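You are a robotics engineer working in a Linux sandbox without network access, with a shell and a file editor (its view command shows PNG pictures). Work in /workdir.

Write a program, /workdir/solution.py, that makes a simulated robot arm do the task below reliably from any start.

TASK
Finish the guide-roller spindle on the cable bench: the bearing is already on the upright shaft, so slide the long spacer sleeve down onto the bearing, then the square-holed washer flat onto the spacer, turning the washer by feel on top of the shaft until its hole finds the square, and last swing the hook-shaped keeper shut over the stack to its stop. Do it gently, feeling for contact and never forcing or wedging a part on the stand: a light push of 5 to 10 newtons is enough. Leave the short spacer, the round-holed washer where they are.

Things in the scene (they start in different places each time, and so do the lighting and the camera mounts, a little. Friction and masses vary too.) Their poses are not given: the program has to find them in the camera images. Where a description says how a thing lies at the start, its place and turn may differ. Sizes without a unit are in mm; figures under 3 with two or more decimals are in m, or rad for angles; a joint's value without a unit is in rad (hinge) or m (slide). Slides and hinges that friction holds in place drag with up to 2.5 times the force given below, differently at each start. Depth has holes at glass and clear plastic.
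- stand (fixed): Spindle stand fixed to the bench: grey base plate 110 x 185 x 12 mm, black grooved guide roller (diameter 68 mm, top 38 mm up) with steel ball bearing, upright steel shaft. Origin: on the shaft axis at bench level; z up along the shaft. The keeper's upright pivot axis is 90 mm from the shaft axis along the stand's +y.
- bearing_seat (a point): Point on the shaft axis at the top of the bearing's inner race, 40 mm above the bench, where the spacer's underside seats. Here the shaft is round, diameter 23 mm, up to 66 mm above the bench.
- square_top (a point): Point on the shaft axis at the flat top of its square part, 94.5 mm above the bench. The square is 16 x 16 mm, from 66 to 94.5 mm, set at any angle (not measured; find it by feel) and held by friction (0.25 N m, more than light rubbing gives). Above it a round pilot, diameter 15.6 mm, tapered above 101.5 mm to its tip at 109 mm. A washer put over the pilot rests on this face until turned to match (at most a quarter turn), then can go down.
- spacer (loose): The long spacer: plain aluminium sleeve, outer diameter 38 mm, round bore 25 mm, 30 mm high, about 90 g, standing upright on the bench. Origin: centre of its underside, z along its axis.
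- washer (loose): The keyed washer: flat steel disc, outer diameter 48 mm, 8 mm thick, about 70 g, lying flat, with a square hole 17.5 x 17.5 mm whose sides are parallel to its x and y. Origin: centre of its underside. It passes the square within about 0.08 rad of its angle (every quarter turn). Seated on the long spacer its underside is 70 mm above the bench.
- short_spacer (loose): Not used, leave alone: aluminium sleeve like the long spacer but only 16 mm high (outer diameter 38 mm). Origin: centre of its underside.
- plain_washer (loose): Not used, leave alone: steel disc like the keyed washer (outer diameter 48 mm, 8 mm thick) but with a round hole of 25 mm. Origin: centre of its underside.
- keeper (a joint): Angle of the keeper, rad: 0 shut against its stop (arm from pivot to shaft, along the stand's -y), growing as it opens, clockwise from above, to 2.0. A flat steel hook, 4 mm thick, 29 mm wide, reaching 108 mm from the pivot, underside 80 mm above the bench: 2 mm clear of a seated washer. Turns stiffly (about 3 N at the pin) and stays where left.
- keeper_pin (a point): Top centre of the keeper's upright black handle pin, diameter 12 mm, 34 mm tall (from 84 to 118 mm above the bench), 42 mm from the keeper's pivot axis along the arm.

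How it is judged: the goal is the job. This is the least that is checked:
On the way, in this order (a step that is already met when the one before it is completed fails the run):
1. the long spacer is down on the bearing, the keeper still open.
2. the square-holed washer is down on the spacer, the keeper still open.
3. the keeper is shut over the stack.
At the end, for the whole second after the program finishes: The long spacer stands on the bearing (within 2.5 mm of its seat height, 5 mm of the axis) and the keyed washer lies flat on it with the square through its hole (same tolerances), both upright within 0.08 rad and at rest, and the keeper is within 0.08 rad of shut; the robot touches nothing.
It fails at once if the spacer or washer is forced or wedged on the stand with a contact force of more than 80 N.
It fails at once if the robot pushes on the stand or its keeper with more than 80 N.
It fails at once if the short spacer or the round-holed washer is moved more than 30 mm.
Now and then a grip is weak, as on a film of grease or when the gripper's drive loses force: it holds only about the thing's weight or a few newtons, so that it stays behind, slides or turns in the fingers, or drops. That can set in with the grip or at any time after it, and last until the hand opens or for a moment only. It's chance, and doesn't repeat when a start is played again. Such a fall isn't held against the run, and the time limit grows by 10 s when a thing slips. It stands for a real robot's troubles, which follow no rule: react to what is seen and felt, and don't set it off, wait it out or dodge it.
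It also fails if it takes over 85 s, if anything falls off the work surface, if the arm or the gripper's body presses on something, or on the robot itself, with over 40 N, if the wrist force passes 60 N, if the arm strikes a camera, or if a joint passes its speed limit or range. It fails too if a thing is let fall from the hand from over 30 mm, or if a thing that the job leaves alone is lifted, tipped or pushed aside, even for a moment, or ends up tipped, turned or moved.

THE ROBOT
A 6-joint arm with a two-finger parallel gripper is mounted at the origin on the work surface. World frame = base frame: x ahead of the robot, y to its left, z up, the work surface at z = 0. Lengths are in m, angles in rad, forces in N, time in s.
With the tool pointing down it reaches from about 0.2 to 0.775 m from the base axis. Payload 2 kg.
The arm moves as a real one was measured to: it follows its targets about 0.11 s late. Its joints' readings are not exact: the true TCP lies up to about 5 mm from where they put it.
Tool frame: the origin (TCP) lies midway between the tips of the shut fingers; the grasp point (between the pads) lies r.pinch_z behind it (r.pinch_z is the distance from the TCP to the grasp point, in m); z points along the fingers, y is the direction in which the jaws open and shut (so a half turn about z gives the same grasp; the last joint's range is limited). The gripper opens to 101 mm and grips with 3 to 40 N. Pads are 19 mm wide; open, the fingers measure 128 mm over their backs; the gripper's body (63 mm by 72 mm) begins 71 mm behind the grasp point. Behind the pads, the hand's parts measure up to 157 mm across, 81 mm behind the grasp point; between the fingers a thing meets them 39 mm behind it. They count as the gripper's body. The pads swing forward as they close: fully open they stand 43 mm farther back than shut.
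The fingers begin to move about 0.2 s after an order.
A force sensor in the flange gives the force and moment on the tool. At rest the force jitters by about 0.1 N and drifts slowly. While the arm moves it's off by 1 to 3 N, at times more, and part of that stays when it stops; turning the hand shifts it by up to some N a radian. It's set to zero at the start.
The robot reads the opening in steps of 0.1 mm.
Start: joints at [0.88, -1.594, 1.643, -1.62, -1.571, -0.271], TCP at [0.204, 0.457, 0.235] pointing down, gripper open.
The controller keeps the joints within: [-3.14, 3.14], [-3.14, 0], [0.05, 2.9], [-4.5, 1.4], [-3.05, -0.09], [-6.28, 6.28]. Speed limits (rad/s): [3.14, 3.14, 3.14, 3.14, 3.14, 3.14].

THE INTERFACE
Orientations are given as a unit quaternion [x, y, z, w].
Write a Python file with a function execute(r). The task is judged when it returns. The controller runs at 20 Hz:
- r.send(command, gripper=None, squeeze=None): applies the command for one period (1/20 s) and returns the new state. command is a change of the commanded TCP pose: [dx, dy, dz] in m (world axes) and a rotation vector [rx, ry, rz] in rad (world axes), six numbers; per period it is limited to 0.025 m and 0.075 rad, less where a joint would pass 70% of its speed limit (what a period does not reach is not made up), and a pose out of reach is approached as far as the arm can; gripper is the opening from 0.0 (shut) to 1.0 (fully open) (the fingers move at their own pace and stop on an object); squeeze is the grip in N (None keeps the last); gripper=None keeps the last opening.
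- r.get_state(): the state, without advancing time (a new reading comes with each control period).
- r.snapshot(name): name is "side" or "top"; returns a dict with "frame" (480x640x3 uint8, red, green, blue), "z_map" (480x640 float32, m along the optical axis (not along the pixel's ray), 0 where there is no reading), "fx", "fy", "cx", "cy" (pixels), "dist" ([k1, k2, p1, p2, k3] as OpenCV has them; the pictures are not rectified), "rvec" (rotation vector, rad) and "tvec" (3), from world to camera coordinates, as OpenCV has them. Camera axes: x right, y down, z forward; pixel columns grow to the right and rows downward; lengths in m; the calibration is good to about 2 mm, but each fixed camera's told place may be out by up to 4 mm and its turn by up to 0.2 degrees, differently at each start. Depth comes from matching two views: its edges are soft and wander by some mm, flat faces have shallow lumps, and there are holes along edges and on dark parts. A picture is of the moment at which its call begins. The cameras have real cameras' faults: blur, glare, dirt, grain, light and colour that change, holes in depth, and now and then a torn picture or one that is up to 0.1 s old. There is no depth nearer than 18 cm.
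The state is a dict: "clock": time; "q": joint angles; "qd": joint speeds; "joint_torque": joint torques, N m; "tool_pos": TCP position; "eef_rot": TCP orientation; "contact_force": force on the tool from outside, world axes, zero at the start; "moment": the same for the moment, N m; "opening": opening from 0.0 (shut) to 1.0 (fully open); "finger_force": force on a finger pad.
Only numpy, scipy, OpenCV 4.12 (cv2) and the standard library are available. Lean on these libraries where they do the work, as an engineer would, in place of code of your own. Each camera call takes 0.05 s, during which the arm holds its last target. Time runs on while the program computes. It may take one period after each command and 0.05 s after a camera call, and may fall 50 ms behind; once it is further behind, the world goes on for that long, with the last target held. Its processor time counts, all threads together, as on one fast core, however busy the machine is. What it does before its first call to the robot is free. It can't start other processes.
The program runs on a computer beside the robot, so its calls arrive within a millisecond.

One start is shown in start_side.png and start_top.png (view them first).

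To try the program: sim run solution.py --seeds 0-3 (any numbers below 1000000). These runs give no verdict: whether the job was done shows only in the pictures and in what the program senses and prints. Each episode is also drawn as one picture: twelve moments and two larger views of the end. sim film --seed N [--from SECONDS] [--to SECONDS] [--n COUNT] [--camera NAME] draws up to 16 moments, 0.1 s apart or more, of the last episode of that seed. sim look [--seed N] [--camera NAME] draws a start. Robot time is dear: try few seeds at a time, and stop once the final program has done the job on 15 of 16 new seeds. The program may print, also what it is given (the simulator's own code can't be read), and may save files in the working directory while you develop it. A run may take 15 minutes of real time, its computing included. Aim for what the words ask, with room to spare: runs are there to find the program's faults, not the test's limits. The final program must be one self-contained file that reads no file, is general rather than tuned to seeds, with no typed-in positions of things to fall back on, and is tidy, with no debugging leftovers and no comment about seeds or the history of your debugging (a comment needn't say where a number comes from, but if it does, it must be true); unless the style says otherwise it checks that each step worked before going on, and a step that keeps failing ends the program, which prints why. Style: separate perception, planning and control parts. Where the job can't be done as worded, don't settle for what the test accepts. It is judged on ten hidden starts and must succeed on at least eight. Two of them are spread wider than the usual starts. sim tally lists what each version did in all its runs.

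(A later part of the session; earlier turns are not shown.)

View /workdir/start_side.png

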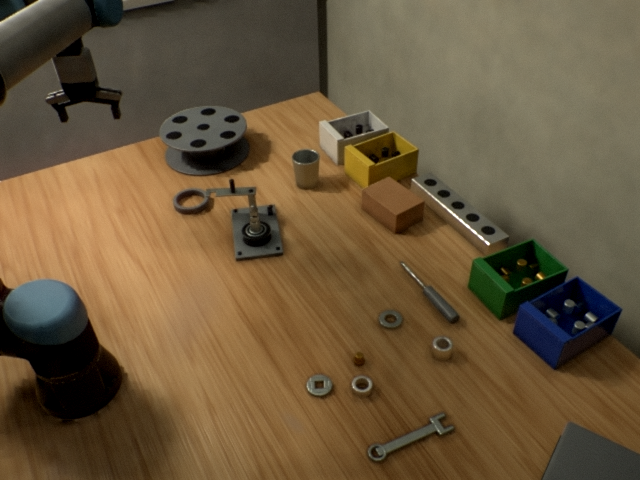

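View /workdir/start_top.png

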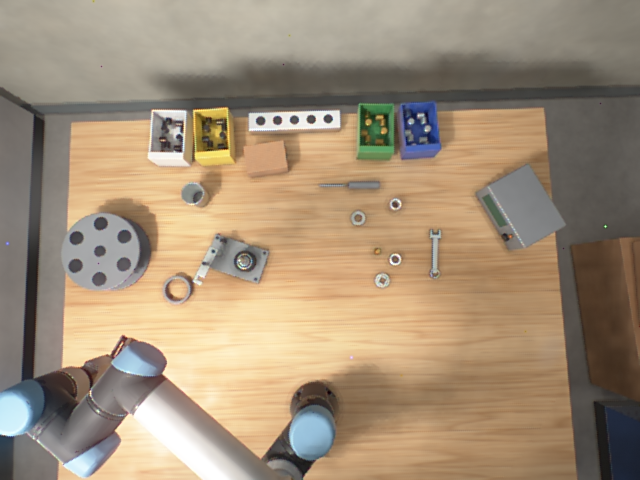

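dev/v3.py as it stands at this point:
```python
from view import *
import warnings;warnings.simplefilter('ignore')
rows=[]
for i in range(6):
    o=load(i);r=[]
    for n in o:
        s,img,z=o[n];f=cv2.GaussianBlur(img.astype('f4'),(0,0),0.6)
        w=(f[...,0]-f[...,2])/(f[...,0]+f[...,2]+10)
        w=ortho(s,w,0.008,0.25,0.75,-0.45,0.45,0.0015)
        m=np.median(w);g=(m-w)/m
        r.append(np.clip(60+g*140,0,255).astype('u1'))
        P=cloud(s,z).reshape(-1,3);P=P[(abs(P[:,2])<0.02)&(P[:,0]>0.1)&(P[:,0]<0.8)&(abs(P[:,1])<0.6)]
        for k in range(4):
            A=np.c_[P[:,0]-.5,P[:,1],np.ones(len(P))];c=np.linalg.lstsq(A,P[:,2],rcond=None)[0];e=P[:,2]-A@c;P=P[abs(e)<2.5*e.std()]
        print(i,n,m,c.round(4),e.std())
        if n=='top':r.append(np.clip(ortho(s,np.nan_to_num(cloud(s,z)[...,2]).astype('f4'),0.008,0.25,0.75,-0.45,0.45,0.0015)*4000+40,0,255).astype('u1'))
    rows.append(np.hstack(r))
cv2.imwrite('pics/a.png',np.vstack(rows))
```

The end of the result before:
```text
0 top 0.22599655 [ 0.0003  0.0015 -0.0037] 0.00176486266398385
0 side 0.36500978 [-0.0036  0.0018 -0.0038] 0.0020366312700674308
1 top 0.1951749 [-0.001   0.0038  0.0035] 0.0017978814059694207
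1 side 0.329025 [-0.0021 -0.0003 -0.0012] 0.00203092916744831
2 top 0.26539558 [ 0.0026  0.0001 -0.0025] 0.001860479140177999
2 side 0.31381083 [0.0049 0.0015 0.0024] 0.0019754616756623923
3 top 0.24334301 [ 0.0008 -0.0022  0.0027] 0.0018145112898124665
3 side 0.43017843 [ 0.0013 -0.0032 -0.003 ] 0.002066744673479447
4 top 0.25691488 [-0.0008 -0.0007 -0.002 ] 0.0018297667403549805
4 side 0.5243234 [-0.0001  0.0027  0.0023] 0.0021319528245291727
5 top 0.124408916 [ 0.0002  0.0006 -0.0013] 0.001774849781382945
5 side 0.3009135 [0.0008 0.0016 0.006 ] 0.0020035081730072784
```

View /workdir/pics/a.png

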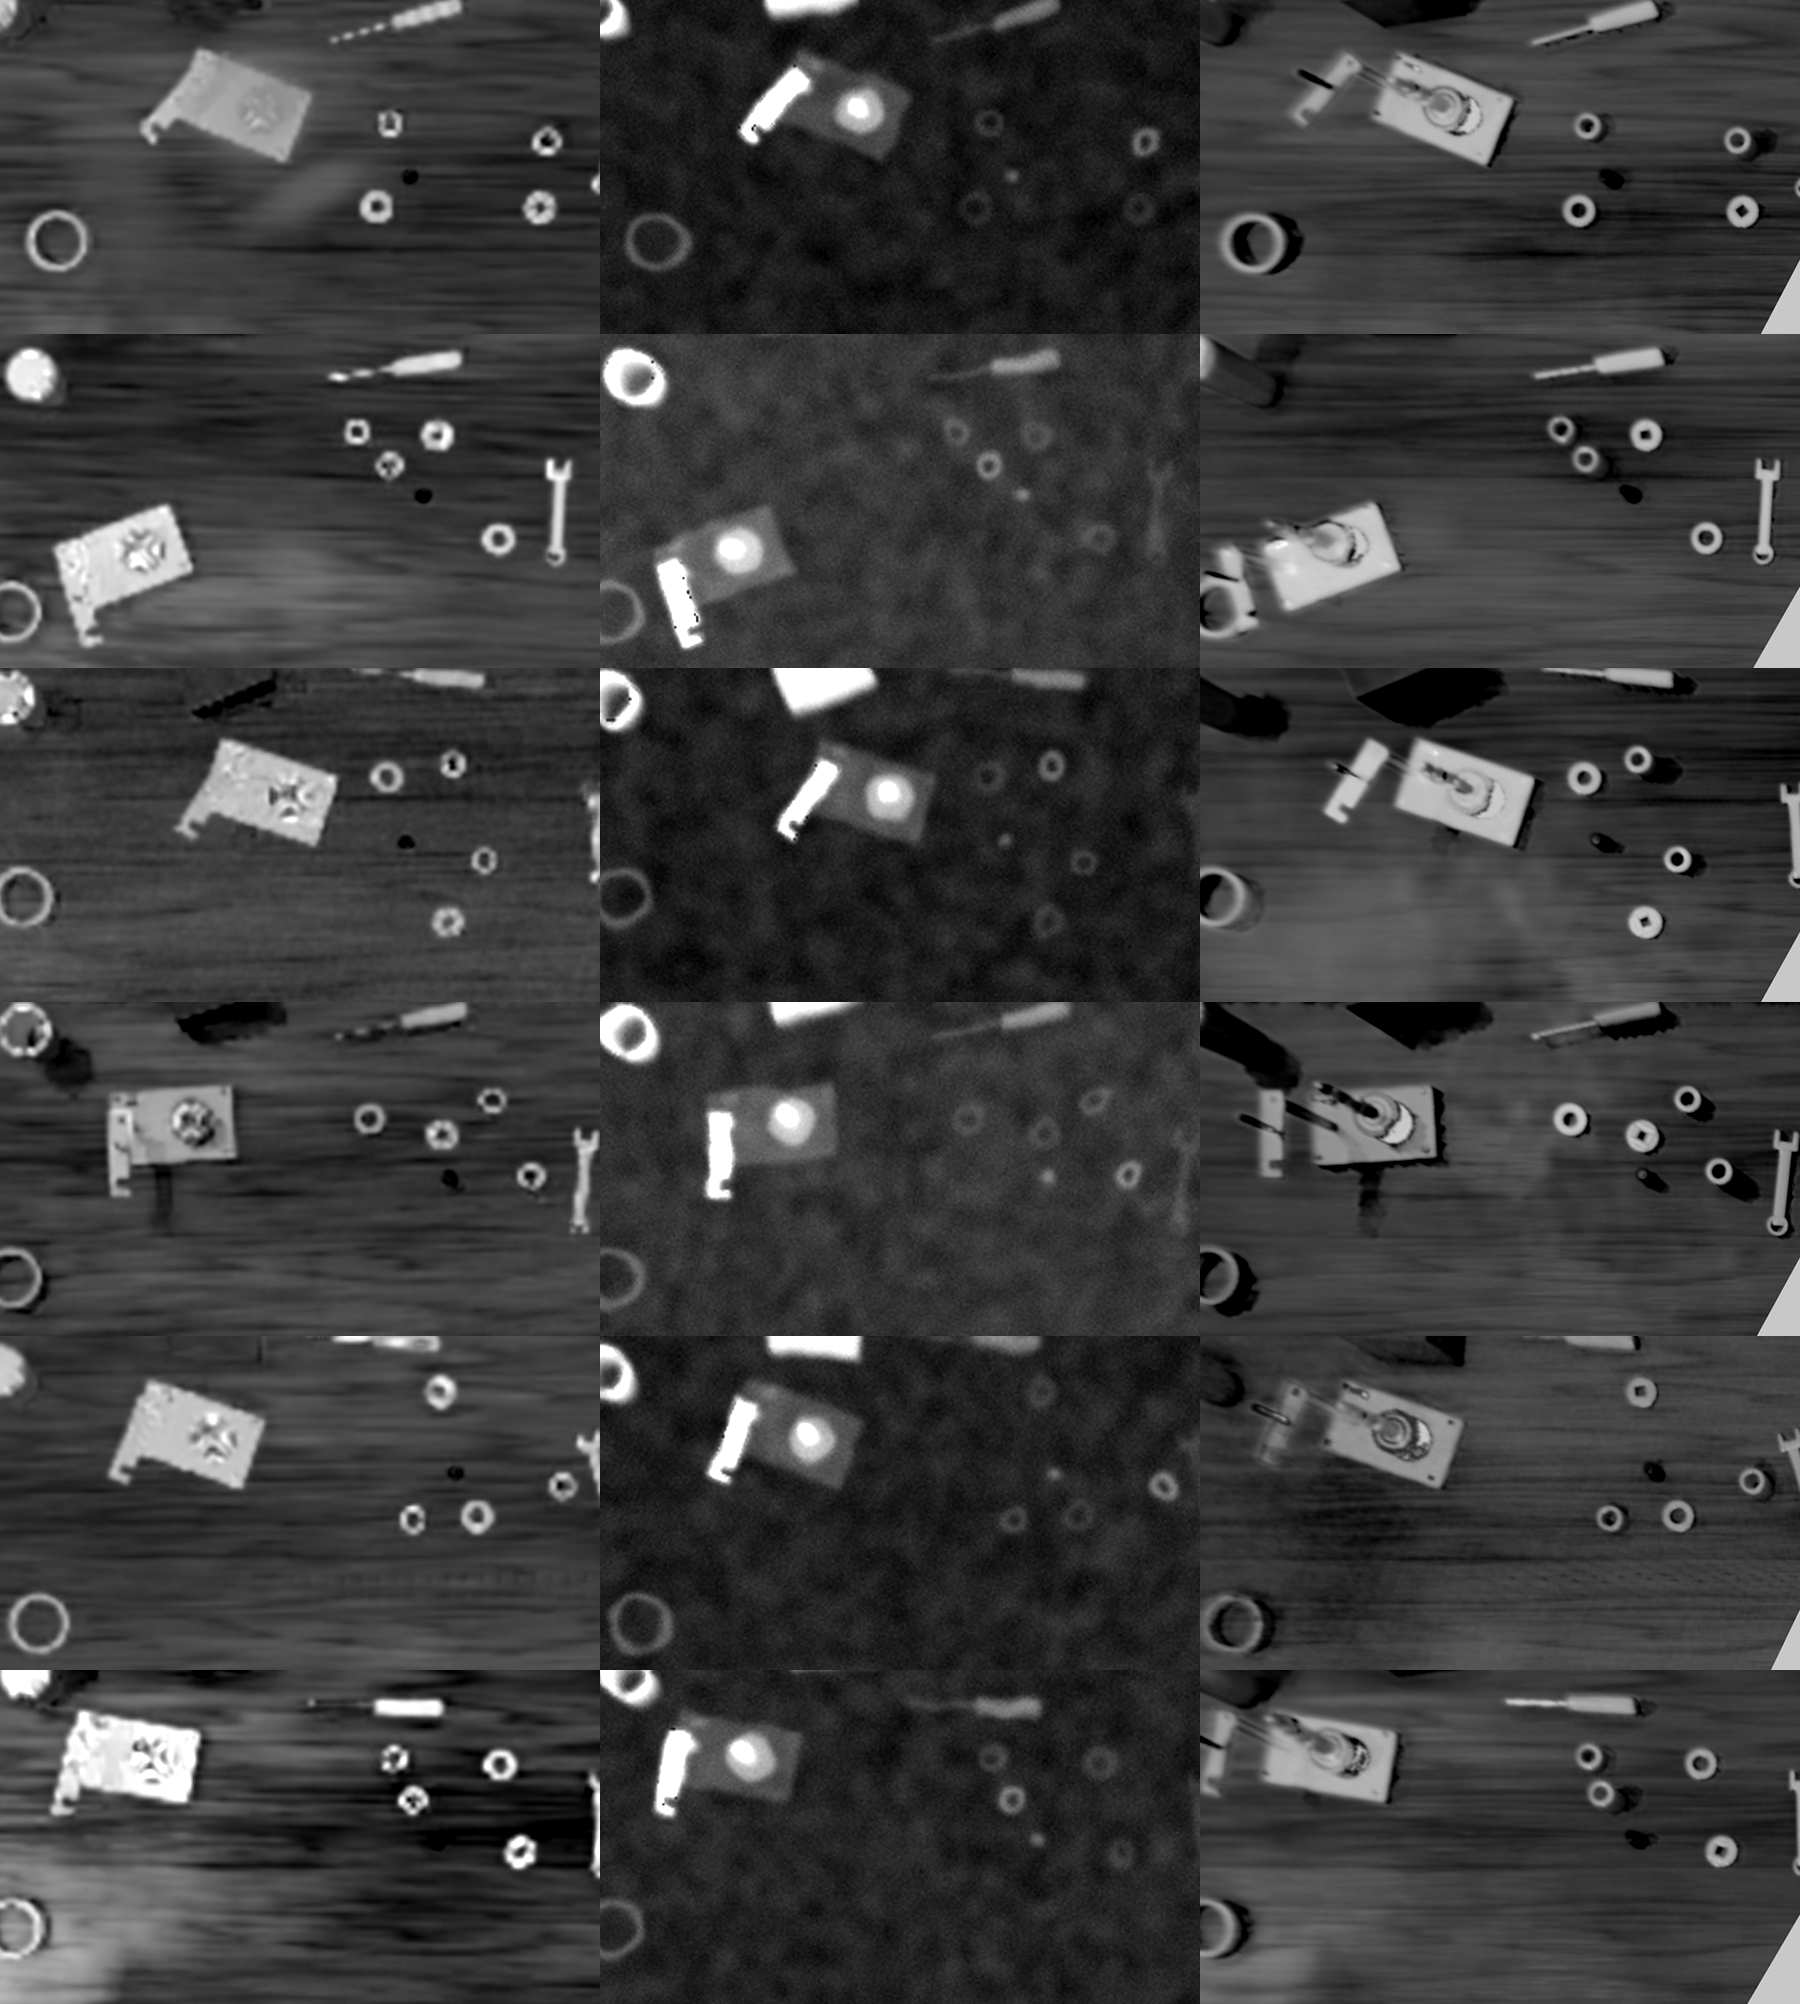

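```bash
cd /workdir; cat > dev/p0_head.py <<'E'
"""Finish the guide-roller spindle: long spacer, keyed washer, keeper.

Perception  finds the stand, the keeper and the four rings in the two fixed cameras.
Planning    picks grasp directions, carrying heights and the keeper's arc.
Control     moves the arm, and does all fine alignment by touch.
Job         runs the steps in order and checks each one.

Lengths are in m, angles in rad, forces in N.
"""
from dataclasses import dataclass

import cv2
import numpy as np
from scipy import ndimage, optimize
from scipy.spatial.transform import Rotation


@dataclass(frozen=True)
class Ring:
    name: str
    diameter: float
    hole: float
    height: float


SPACER = Ring("long spacer", 0.038, 0.025, 0.030)
SHORT_SPACER = Ring("short spacer", 0.038, 0.025, 0.016)
WASHER = Ring("keyed washer", 0.048, 0.0175, 0.008)
PLAIN_WASHER = Ring("plain washer", 0.048, 0.025, 0.008)

PLATE_X, PLATE_Y, PLATE_TOP = (-0.055, 0.055), (-0.060, 0.125), 0.012
ROLLER_RADIUS, ROLLER_TOP = 0.034, 0.038
BEARING_SEAT, ROUND_TOP, WASHER_SEAT = 0.040, 0.066, 0.070
SQUARE_TOP, PILOT_TOP, SHAFT_TIP = 0.0945, 0.1015, 0.109
PIVOT_OFFSET, PIN_ARM, PIN_DIAMETER, PIN_TOP = 0.090, 0.042, 0.012, 0.118
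KEEPER_LENGTH, KEEPER_WIDTH, KEEPER_TOP = 0.108, 0.029, 0.084


class StepFailed(Exception):
    """A step of the job cannot be completed."""


def heading(angle):
    """Horizontal unit vector(s) at the given angle(s) from the x axis."""
    return np.stack([np.cos(angle), np.sin(angle)], axis=-1)


def turned(points, angle):
    """Plane points turned about the origin."""
    c, s = np.cos(angle), np.sin(angle)
    return np.asarray(points) @ np.array([[c, s], [-s, c]])


def at_height(xy, z):
    """Plane point(s) lifted to the height z."""
    xy = np.asarray(xy, float)
    return np.concatenate([xy, np.broadcast_to(z, xy.shape[:-1])[..., None]], axis=-1)


def grid(xs, ys):
    return np.stack(np.meshgrid(xs, ys, indexing="ij"), axis=-1)


def wrapped(angle, period=2 * np.pi):
    return (angle + period / 2) % period - period / 2


E
cat > dev/p1_perc.py <<'E'
# ---------------------------------------------------------------------------- perception

CELL = 0.002
BENCH = grid(np.arange(0.10, 0.84, CELL), np.arange(-0.62, 0.62, CELL))


class View:
    """What one camera sees: per pixel, the height above the bench and how unlike wood it looks."""

    def __init__(self, shots):
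        first = shots[0]
        self.focal = np.array([first["fx"], first["fy"]])
        self.centre = np.array([first["cx"], first["cy"]])
        self.matrix = np.array([[first["fx"], 0, first["cx"]], [0, first["fy"], first["cy"]], [0, 0, 1]])
        self.rotation = cv2.Rodrigues(np.asarray(first["rvec"], float))[0]
        self.position = -self.rotation.T @ np.asarray(first["tvec"], float)

        rows, cols = first["z_map"].shape
        rectify = cv2.initUndistortRectifyMap(self.matrix, np.asarray(first["dist"], float), None,
                                              self.matrix, (cols, rows), cv2.CV_32FC1)
        frames = np.array([shot["frame"] for shot in shots])
        colour = (frames.sum(0, dtype=np.float32) - frames.max(0) - frames.min(0)) / (len(shots) - 2)
        colour = cv2.GaussianBlur(cv2.remap(colour, *rectify, cv2.INTER_LINEAR), (0, 0), 0.6)
        depths = np.array([shot["z_map"] for shot in shots])
        depth = depths.sum(0) / np.maximum((depths > 0).sum(0), 1).astype(np.float32)
        depth = np.where(depth > 0, depth, cv2.medianBlur(depth, 5))
        depth = cv2.remap(depth, *rectify, cv2.INTER_NEAREST)

        pixels = grid(np.arange(rows), np.arange(cols))[..., ::-1]
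        local = at_height((pixels - self.centre) / self.focal, 1.0) * depth[..., None]
        on_bench = self._level(local[::6, ::6])
        self.points = local @ self.rotation + self.position
        self.points[depth == 0] = 0.0
        self.height = self.points[..., 2].astype(np.float32)

        red, blue = colour[..., 0], colour[..., 2]
        warmth = (red - blue) / (red + blue + 10)
        self.greyness = np.clip(1 - warmth / np.median(warmth[::6, ::6][on_bench]), -0.2, 1.3)
        self.brightness = colour.mean(2)

    def _level(self, local):
        """Correct the camera's tilt and height so that the bench is z = 0. Returns the bench's mask."""
        x, y, z = np.moveaxis(local @ self.rotation + self.position, -1, 0)
        terms = np.stack([x - self.position[0], y - self.position[1], np.ones_like(x)], axis=-1)
        near = (x > 0) & (np.hypot(x, y) < 0.85)
        plane = np.zeros(3)
        for tolerance in (0.02, 0.008, 0.005, 0.005):
            on_bench = near & (np.abs(z - terms @ plane) < tolerance)
            plane = np.linalg.lstsq(terms[on_bench], z[on_bench], rcond=None)[0]
        self.rotation = self.rotation @ Rotation.from_rotvec([plane[1], -plane[0], 0]).as_matrix()
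        self.position[2] -= plane[2]
        return on_bench

    def sample(self, image, xy, z):
        """Values of one of this view's images at the world points (xy, z)."""
        local = (at_height(xy, z) - self.position) @ self.rotation.T
        pixel = (local[..., :2] / local[..., 2:] * self.focal + self.centre).astype(np.float32)
        values = cv2.remap(image, pixel.reshape(-1, pixel.shape[-2], 2), None, cv2.INTER_LINEAR)
        return values.reshape(pixel.shape[:-1])


@dataclass
class Stand:
    axis: np.ndarray
    yaw: float

    @property
    def pivot(self):
        return self.axis + turned([0, PIVOT_OFFSET], self.yaw)

    def arm_direction(self, keeper_angle):
        """World angle of the keeper's arm."""
        return self.yaw - np.pi / 2 - keeper_angle


def patch(radius, cell):
    steps = np.arange(-round(radius / cell), round(radius / cell) + 1) * cell
    return grid(steps, steps)


def soft_step(distance):
    """A blurred edge: 0 well below zero, 1 well above."""
    return (0.5 + 0.5 * np.tanh(distance / 0.002)).astype(np.float32)


def ring_template(ring, cell, square_angle=None):
    """Top face of a ring, with a round hole or a square one at the given angle."""
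    xy = patch(ring.diameter / 2 + 0.007, cell)
    radius = np.linalg.norm(xy, axis=-1)
    inner = radius if square_angle is None else np.abs(turned(xy, -square_angle)).max(-1)
    return soft_step(ring.diameter / 2 - radius) * soft_step(inner - ring.hole / 2)


def match(image, template):
    """Correlation of the template, centred on each cell of the image."""
    pad = template.shape[0] // 2
    return np.pad(cv2.matchTemplate(image, template, cv2.TM_CCOEFF_NORMED), pad)


def fit_plate(view, axis, yaw):
    """Refine the stand's pose so that the base plate's outline runs between grey and wood."""
    corners = np.array([[PLATE_X[i], PLATE_Y[j]] for i, j in ((0, 0), (1, 0), (1, 1), (0, 1))])
    rim = np.concatenate([np.linspace(a, b, 44)[2:-2] for a, b in zip(corners, np.roll(corners, -1, 0))])
    normal = np.repeat([[0, -1], [1, 0], [0, 1], [-1, 0]], 40, axis=0)
    across = rim + np.array([-0.004, -0.002, 0.002, 0.004])[:, None, None] * normal

    def cost(p):
        grey = view.sample(view.greyness, turned(across, p[2]) + p[:2], PLATE_TOP)
        return float(grey[2:].mean() - grey[:2].mean())

    start = np.array([*axis, yaw])
    simplex = start + np.vstack([np.zeros(3), np.diag([0.004, 0.004, 0.05])])
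    return optimize.minimize(cost, start, method="Nelder-Mead",
                             options={"initial_simplex": simplex, "xatol": 2e-4, "fatol": 1e-3}).x


def find_stand(top, side):
    """The roller on its plate gives the place, the plate and the pivot post give the turn."""
    radius = np.linalg.norm(patch(0.052, CELL), axis=-1)
    profile = PLATE_TOP + (ROLLER_TOP - PLATE_TOP) * soft_step(ROLLER_RADIUS - radius) + 0.02 * soft_step(0.012 - radius)
    heights = np.minimum(top.sample(top.height, BENCH, ROLLER_TOP), profile.max())
    mask = (radius < 0.052).astype(np.float32)
    error = cv2.matchTemplate(heights, profile, cv2.TM_SQDIFF, mask=mask) / mask.sum()
    if error.min() > 0.008 ** 2:
        raise StepFailed("the stand is not in view")
    axis = BENCH[tuple(np.add(np.unravel_index(error.argmin(), error.shape), len(radius) // 2))]

    plate = grid(np.linspace(*PLATE_X, 23), np.linspace(*PLATE_Y, 37))
    yaws = np.arange(-np.pi, np.pi, 0.04)
    covered = np.array([turned(plate, yaw) + axis for yaw in yaws])
    score = np.clip(top.sample(top.height, covered, PLATE_TOP) / PLATE_TOP, 0, 1) \
        + np.clip(top.sample(top.greyness, covered, PLATE_TOP), 0, 1)
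    from_top = fit_plate(top, axis, yaws[score.mean((1, 2)).argmax()])
    from_side = fit_plate(side, from_top[:2], from_top[2])
    agree = np.all(np.abs(from_top - from_side) < [0.012, 0.012, 0.05])
    pose = (from_top + from_side) / 2 if agree else from_top
    print("DBG stand", np.sqrt(error.min()).round(4), axis.round(4), from_top.round(4), from_side.round(4))
    return Stand(pose[:2], pose[2])


def find_keeper_angle(top, side, stand):
    """The angle at which the keeper's arm covers the most points at its height."""
    arm = grid(np.linspace(0.02, KEEPER_LENGTH, 30), np.linspace(-0.5, 0.5, 13) * (KEEPER_WIDTH + 0.008))
    angles = np.arange(-0.3, 2.3, 0.01)
    covered = np.array([turned(arm, stand.arm_direction(a)) + stand.pivot for a in angles])
    score = sum(soft_step((view.sample(view.height, covered, KEEPER_TOP) - 0.062) / 4).mean((1, 2))
                for view in (top, side)) / 2
    if score.max() < 0.35:
        raise StepFailed("the keeper is not in view")
    print("DBG keeper", score.max().round(2))
    return float(np.average(angles, weights=np.maximum(score - 0.85 * score.max(), 0)))


def fit_ring(view, ring, guess):
    """Best place of the ring's top face near the guess in one view, and its correlation."""
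    cell = 0.0008
    area = patch(ring.diameter / 2 + 0.018, cell) + guess
    image = view.sample(view.greyness, area, ring.height)
    angles = np.arange(6) * np.pi / 12 if ring is WASHER else [None]
    score = np.max([match(image, ring_template(ring, cell, angle)) for angle in angles], axis=0)
    return area[np.unravel_index(score.argmax(), score.shape)], float(score.max())


def rim_height(view, ring, xy):
    """How far the ring's top face stands above the bench around it, by depth."""
    circle = heading(np.linspace(0, 2 * np.pi, 32, endpoint=False))
    rim = view.sample(view.height, xy + circle * (ring.diameter + ring.hole) / 4, ring.height)
    around = view.sample(view.height, xy + circle * (ring.diameter / 2 + 0.016), ring.height)
    return float(rim.mean() - np.median(around))


def ring_candidates(top, side, rings, stand):
    """Places that look like one of these rings in both views, best first."""
    score = 0
    for ring in rings:
        template = ring_template(ring, CELL)
        above, oblique = (match(view.sample(view.greyness, BENCH, ring.height), template) for view in (top, side))
        score = np.maximum(score, (above + ndimage.maximum_filter(oblique, 9)) / 2)
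    peaks = (score == ndimage.maximum_filter(score, 17)) & (score > 0.45)
    found = [(s, xy) for s, xy in zip(score[peaks], BENCH[peaks])
             if np.linalg.norm(xy) < 0.8 and np.linalg.norm(xy - stand.axis) > ROLLER_RADIUS]
    found.sort(key=lambda item: -item[0])
    print("DBG cand", [(round(float(s),2), xy.round(3).tolist()) for s, xy in found[:6]])
    return [xy for _, xy in found]


E
cat > dev/t1.py <<'E'
import pickle,time,glob,sys
exec(open('dev/p0_head.py').read()+open('dev/p1_perc.py').read())
cv2.setNumThreads(1)
np.set_printoptions(suppress=True,precision=4,linewidth=200)
for f in sorted(glob.glob('data/s*.pkl')):
    d=pickle.load(open(f,'rb'));t=time.process_time();print(f)
    top,side=View(d['top'][:5]),View(d['side'][:5]);t1=time.process_time()
    st=find_stand(top,side);print(find_keeper_angle(top,side,st));t2=time.process_time()
    # roller centre vs plate
    for v in (top,side):
        p=fit_plate(v,st.axis,st.yaw)
        A=turned(patch(0.05,0.0004),p[2])+p[:2]
        im=v.sample(v.brightness,A,0.039);im=cv2.normalize(im,None,0,255,cv2.NORM_MINMAX).astype('u1');im=cv2.cvtColor(im,8)
        cv2.circle(im,(125,125),85,(0,0,255));cv2.circle(im,(125,125),2,(0,0,255))
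        globals().setdefault('I',[]).append(im)
    W=ring_candidates(top,side,[WASHER,PLAIN_WASHER],st);S=ring_candidates(top,side,[SPACER,SHORT_SPACER],st);t3=time.process_time()
    for xy in W[:2]+S[:2]:
        print(xy)
        for g in (WASHER,PLAIN_WASHER,SPACER,SHORT_SPACER):
            a,sa=fit_ring(top,g,xy);b,sb=fit_ring(side,g,a)
            print('   %14s %.2f %.2f'%(g.name,sa,sb),(b-a)*1000,'%.1f %.1f'%(1000*rim_height(top,g,a),1000*rim_height(side,g,b)))
    print('t',t1-t,t2-t1,t3-t2,time.process_time()-t3)
cv2.imwrite('pics/a.png',np.vstack([np.hstack(I[0:12:2]),np.hstack(I[1:12:2])]))
E
OMP_NUM_THREADS=1 OPENBLAS_NUM_THREADS=1 python3 dev/t1.py
```

View /workdir/pics/a.png

```text
data/s0.pkl
DBG stand 0.005 [0.58  0.056] [ 0.5801  0.0562 -0.3949] [ 0.5783  0.0548 -0.3892]
DBG keeper 0.62
2.029799918254958
DBG cand [(0.97, [0.438, -0.362]), (0.95, [0.44, -0.116]), (0.78, [0.564, -0.134]), (0.7, [0.538, -0.368]), (0.57, [0.35, 0.534]), (0.54, [0.602, -0.49])]
DBG cand [(0.87, [0.536, -0.366]), (0.83, [0.564, -0.136]), (0.76, [0.44, -0.116]), (0.75, [0.438, -0.36]), (0.5, [0.602, -0.488])]
[ 0.438 -0.362]
     keyed washer 0.94 0.98 [0. 0.] 6.2 8.2
     plain washer 0.87 0.90 [0. 0.] 5.9 7.8
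      long spacer 0.73 0.54 [ -6.4 -11.2] 6.6 7.6
     short spacer 0.72 0.76 [-2.4 -6.4] 6.7 8.4
[ 0.44  -0.116]
     keyed washer 0.96 0.96 [-0.8  0.8] 4.9 1.9
     plain washer 0.92 0.98 [-0.8  0.8] 5.1 2.1
      long spacer 0.75 0.39 [ -7.2 -11.2] 4.9 0.6
     short spacer 0.74 0.77 [-3.2 -6.4] 4.9 2.0
[ 0.536 -0.366]
     keyed washer 0.90 0.44 [ 7.2 10.4] 17.5 18.6
     plain washer 0.83 0.35 [ 6.4 10.4] 15.1 16.2
      long spacer 0.83 0.93 [0.  1.6] 17.6 19.0
     short spacer 0.82 0.91 [ 4.  11.2] 17.4 20.4
[ 0.564 -0.136]
     keyed washer 0.74 0.79 [3.2 9.6] 6.8 5.1
     plain washer 0.61 0.73 [3.2 8.8] 6.5 4.0
      long spacer 0.75 0.88 [-4.8 -9.6] 6.7 5.2
     short spacer 0.75 0.89 [-0.8  1.6] 7.0 5.7
t 0.133563023 0.06445124000000002 0.12984285099999993 0.09741687500000007
data/s1.pkl
DBG stand 0.0056 [0.426 0.23 ] [0.4258 0.2297 0.3604] [0.4284 0.222  0.3729]
DBG keeper 0.57
1.7575425281477162
DBG cand [(0.96, [0.6, -0.21]), (0.95, [0.444, -0.302]), (0.8, [0.556, -0.136]), (0.79, [0.604, -0.09]), (0.59, [0.55, -0.392]), (0.53, [0.31, -0.386])]
DBG cand [(0.85, [0.604, -0.09]), (0.83, [0.554, -0.138]), (0.76, [0.444, -0.302]), (0.72, [0.598, -0.212]), (0.46, [0.548, -0.392])]
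[ 0.6  -0.21]
     keyed washer 0.91 0.96 [ 3.2 -6.4] 6.9 5.4
     plain washer 0.81 0.87 [ 3.2 -7.2] 6.6 4.8
      long spacer 0.74 0.14 [11.2 -1.6] 7.2 0.0
     short spacer 0.73 0.75 [ -0.8 -11.2] 7.3 5.1
[ 0.444 -0.302]
     keyed washer 0.96 0.95 [ 3.2 -4.8] 6.3 5.0
     plain washer 0.94 0.97 [ 3.2 -4.8] 6.1 5.1
      long spacer 0.78 0.17 [11.2  3.2] 7.2 1.0
     short spacer 0.77 0.79 [  0.  -11.2] 7.1 5.3
[ 0.604 -0.09 ]
     keyed washer 0.79 0.77 [6.4 1.6] 8.0 8.2
     plain washer 0.64 0.69 [6.4 1.6] 6.8 7.2
      long spacer 0.80 0.44 [ -2.4 -11.2] 7.6 5.7
     short spacer 0.81 0.90 [ 3.2 -5.6] 7.6 8.7
[ 0.554 -0.138]
     keyed washer 0.79 0.80 [10.4 10.4] 15.4 22.2
     plain washer 0.67 0.69 [10.4 10.4] 12.4 20.3
      long spacer 0.76 0.88 [ 3.2 -5.6] 15.8 22.0
     short spacer 0.76 0.89 [8.  5.6] 16.1 22.1
t 0.08266535300000011 0.06538712000000002 0.1319288409999999 0.09871156599999997
data/s2.pkl
DBG stand 0.0054 [0.55  0.016] [ 0.5501  0.0162 -0.3301] [ 0.5464  0.0156 -0.3237]
DBG keeper 0.52
1.8617120315269038
DBG cand [(0.95, [0.366, -0.222]), (0.95, [0.584, -0.13]), (0.81, [0.458, -0.276]), (0.61, [0.602, -0.222]), (0.56, [0.56, -0.444]), (0.54, [0.758, -0.01])]
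DBG cand [(0.88, [0.458, -0.276]), (0.84, [0.598, -0.226]), (0.75, [0.582, -0.13]), (0.74, [0.366, -0.22]), (0.48, [0.558, -0.442]), (0.45, [0.306, 0.522])]
[ 0.366 -0.222]
     keyed washer 0.92 0.95 [-0.8  3.2] 6.8 7.5
     plain washer 0.83 0.86 [-1.6  3.2] 6.7 6.9
      long spacer 0.78 0.69 [ -8.  -11.2] 6.9 6.9
     short spacer 0.78 0.69 [-4.  -1.6] 6.9 7.7
[ 0.584 -0.13 ]
     keyed washer 0.94 0.96 [-3.2  3.2] 5.1 3.5
     plain washer 0.93 0.95 [-3.2  3.2] 5.5 3.3
      long spacer 0.77 0.62 [-10.4 -11.2] 4.9 2.3
     short spacer 0.76 0.74 [-6.4 -4. ] 5.0 4.1
[ 0.458 -0.276]
     keyed washer 0.82 0.79 [ 0.8 10.4] 6.9 5.3
     plain washer 0.72 0.71 [ 0.8 10.4] 6.0 4.7
      long spacer 0.85 0.90 [-6.4 -7.2] 7.7 5.2
     short spacer 0.86 0.91 [-2.4  4. ] 7.4 5.3
[ 0.598 -0.226]
     keyed washer 0.80 0.32 [ 4.  10.4] 15.1 19.2
     plain washer 0.67 0.24 [ 3.2 10.4] 12.3 18.1
      long spacer 0.77 0.90 [-3.2  4. ] 14.9 17.1
     short spacer 0.78 0.68 [ 1.6 11.2] 15.2 19.0
t 0.06566530000000004 0.06734893099999995 0.12965304 0.09683723600000005
data/s3.pkl
DBG stand 0.0055 [0.568 0.162] [0.5665 0.1641 0.0596] [0.5676 0.162  0.064 ]
DBG keeper 0.53
1.6958104793174529
DBG cand [(0.96, [0.55, -0.21]), (0.94, [0.576, -0.1]), (0.81, [0.602, -0.284]), (0.63, [0.49, -0.336]), (0.57, [0.344, 0.054]), (0.57, [0.544, -0.424])]
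DBG cand [(0.88, [0.598, -0.28]), (0.88, [0.486, -0.336]), (0.76, [0.574, -0.1]), (0.74, [0.548, -0.208]), (0.52, [0.542, -0.422])]
[ 0.55 -0.21]
     keyed washer 0.94 0.95 [0.  2.4] 5.5 5.0
     plain washer 0.86 0.86 [0.  2.4] 5.0 5.2
      long spacer 0.78 0.63 [ -8.  -11.2] 5.6 4.2
     short spacer 0.78 0.70 [-3.2 -3.2] 5.9 4.8
[ 0.576 -0.1  ]
     keyed washer 0.94 0.95 [0.  1.6] 5.6 5.6
     plain washer 0.95 0.95 [0.  1.6] 5.6 5.3
      long spacer 0.82 0.51 [ -7.2 -11.2] 5.8 3.9
     short spacer 0.80 0.72 [-2.4 -4.8] 5.8 5.3
[ 0.598 -0.28 ]
     keyed washer 0.84 0.78 [3.2 9.6] 6.3 4.4
     plain washer 0.76 0.71 [3.2 9.6] 5.6 3.3
      long spacer 0.85 0.93 [-6.4 -8.8] 6.3 5.6
     short spacer 0.85 0.93 [0.  2.4] 6.4 5.7
[ 0.486 -0.336]
     keyed washer 0.85 0.37 [ 8.8 10.4] 14.5 15.3
     plain washer 0.76 0.29 [ 8.8 10.4] 12.5 14.2
      long spacer 0.85 0.95 [0.  1.6] 14.0 20.9
     short spacer 0.84 0.91 [ 4.8 11.2] 14.4 20.6
t 0.05713846399999989 0.06604927100000002 0.13607562499999992 0.09902459600000002
data/s4.pkl
DBG stand 0.0055 [0.592 0.13 ] [ 0.5943  0.1288 -0.3447] [ 0.5887  0.1199 -0.335 ]
DBG keeper 0.54
1.7380018882807922
DBG cand [(0.94, [0.482, -0.264]), (0.92, [0.668, -0.21]), (0.8, [0.528, -0.39]), (0.79, [0.476, -0.168]), (0.56, [0.552, 0.104]), (0.54, [0.26, -0.398])]
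DBG cand [(0.88, [0.526, -0.392]), (0.86, [0.476, -0.168]), (0.72, [0.668, -0.21]), (0.72, [0.482, -0.264]), (0.47, [0.594, -0.432])]
[ 0.482 -0.264]
     keyed washer 0.95 0.93 [-1.6 -4. ] 4.9 9.2
     plain washer 0.94 0.96 [-2.4 -4. ] 4.9 8.7
      long spacer 0.74 0.22 [7.2 3.2] 4.8 0.9
     short spacer 0.72 0.78 [ -4.8 -11.2] 4.7 8.5
[ 0.668 -0.21 ]
     keyed washer 0.88 0.93 [-2.4 -4. ] 6.9 5.0
     plain washer 0.81 0.85 [-3.2 -4. ] 6.3 4.8
      long spacer 0.70 0.18 [10.4 -3.2] 6.7 1.0
     short spacer 0.69 0.80 [ -6.4 -11.2] 6.9 5.7
[ 0.526 -0.392]
     keyed washer 0.87 0.72 [ 4.8 10.4] 18.8 20.4
     plain washer 0.77 0.64 [ 5.6 10.4] 16.2 17.2
      long spacer 0.83 0.93 [-2.4 -4. ] 19.1 19.3
     short spacer 0.83 0.94 [2.4 7.2] 19.4 19.4
[ 0.476 -0.168]
     keyed washer 0.84 0.73 [-0.8  2.4] 9.4 8.8
     plain washer 0.76 0.67 [-0.8  3.2] 8.2 7.4
      long spacer 0.82 0.50 [ -7.2 -11.2] 9.5 6.5
     short spacer 0.82 0.93 [-3.2 -5.6] 9.5 9.9
t 0.0613726360000002 0.06784400299999982 0.1424301400000001 0.09905820700000012
data/s5.pkl
DBG stand 0.0061 [0.616 0.22 ] [ 0.6137  0.2175 -0.1751] [ 0.6091  0.2109 -0.1739]
DBG keeper 0.55
1.6616937470327189
DBG cand [(0.95, [0.478, -0.33]), (0.93, [0.608, -0.3]), (0.8, [0.618, -0.14]), (0.8, [0.556, -0.166]), (0.58, [0.312, 0.342]), (0.56, [0.576, 0.188])]
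DBG cand [(0.83, [0.554, -0.17]), (0.8, [0.616, -0.14]), (0.78, [0.608, -0.3]), (0.74, [0.478, -0.33]), (0.52, [0.588, -0.45])]
[ 0.478 -0.33 ]
     keyed washer 0.92 0.96 [-1.6 -4. ] 5.9 7.1
     plain washer 0.85 0.87 [-1.6 -4. ] 5.1 7.0
      long spacer 0.73 0.23 [ -8.8 -11.2] 6.3 4.9
     short spacer 0.72 0.78 [-5.6 -9.6] 6.3 7.2
[ 0.608 -0.3  ]
     keyed washer 0.95 0.94 [-1.6 -3.2] 7.6 7.8
     plain washer 0.93 0.95 [-1.6 -3.2] 7.6 8.0
      long spacer 0.78 0.22 [9.6 1.6] 7.2 2.4
     short spacer 0.76 0.81 [-5.6 -9.6] 7.0 7.1
[ 0.554 -0.17 ]
     keyed washer 0.84 0.72 [ 7.2 10.4] 17.9 18.5
     plain washer 0.73 0.60 [ 8.  10.4] 15.7 16.4
      long spacer 0.78 0.87 [-1.6 -4. ] 17.7 19.4
     short spacer 0.78 0.89 [3.2 8. ] 17.8 19.6
[ 0.616 -0.14 ]
     keyed washer 0.76 0.81 [0.  4.8] 7.7 9.0
     plain washer 0.64 0.74 [0.  4.8] 6.7 7.9
      long spacer 0.75 0.77 [ -8.8 -11.2] 8.4 7.6
     short spacer 0.75 0.88 [-4.  -2.4] 8.4 9.3
t 0.06752193099999992 0.0686656929999998 0.13834327600000007 0.10220340899999991
```

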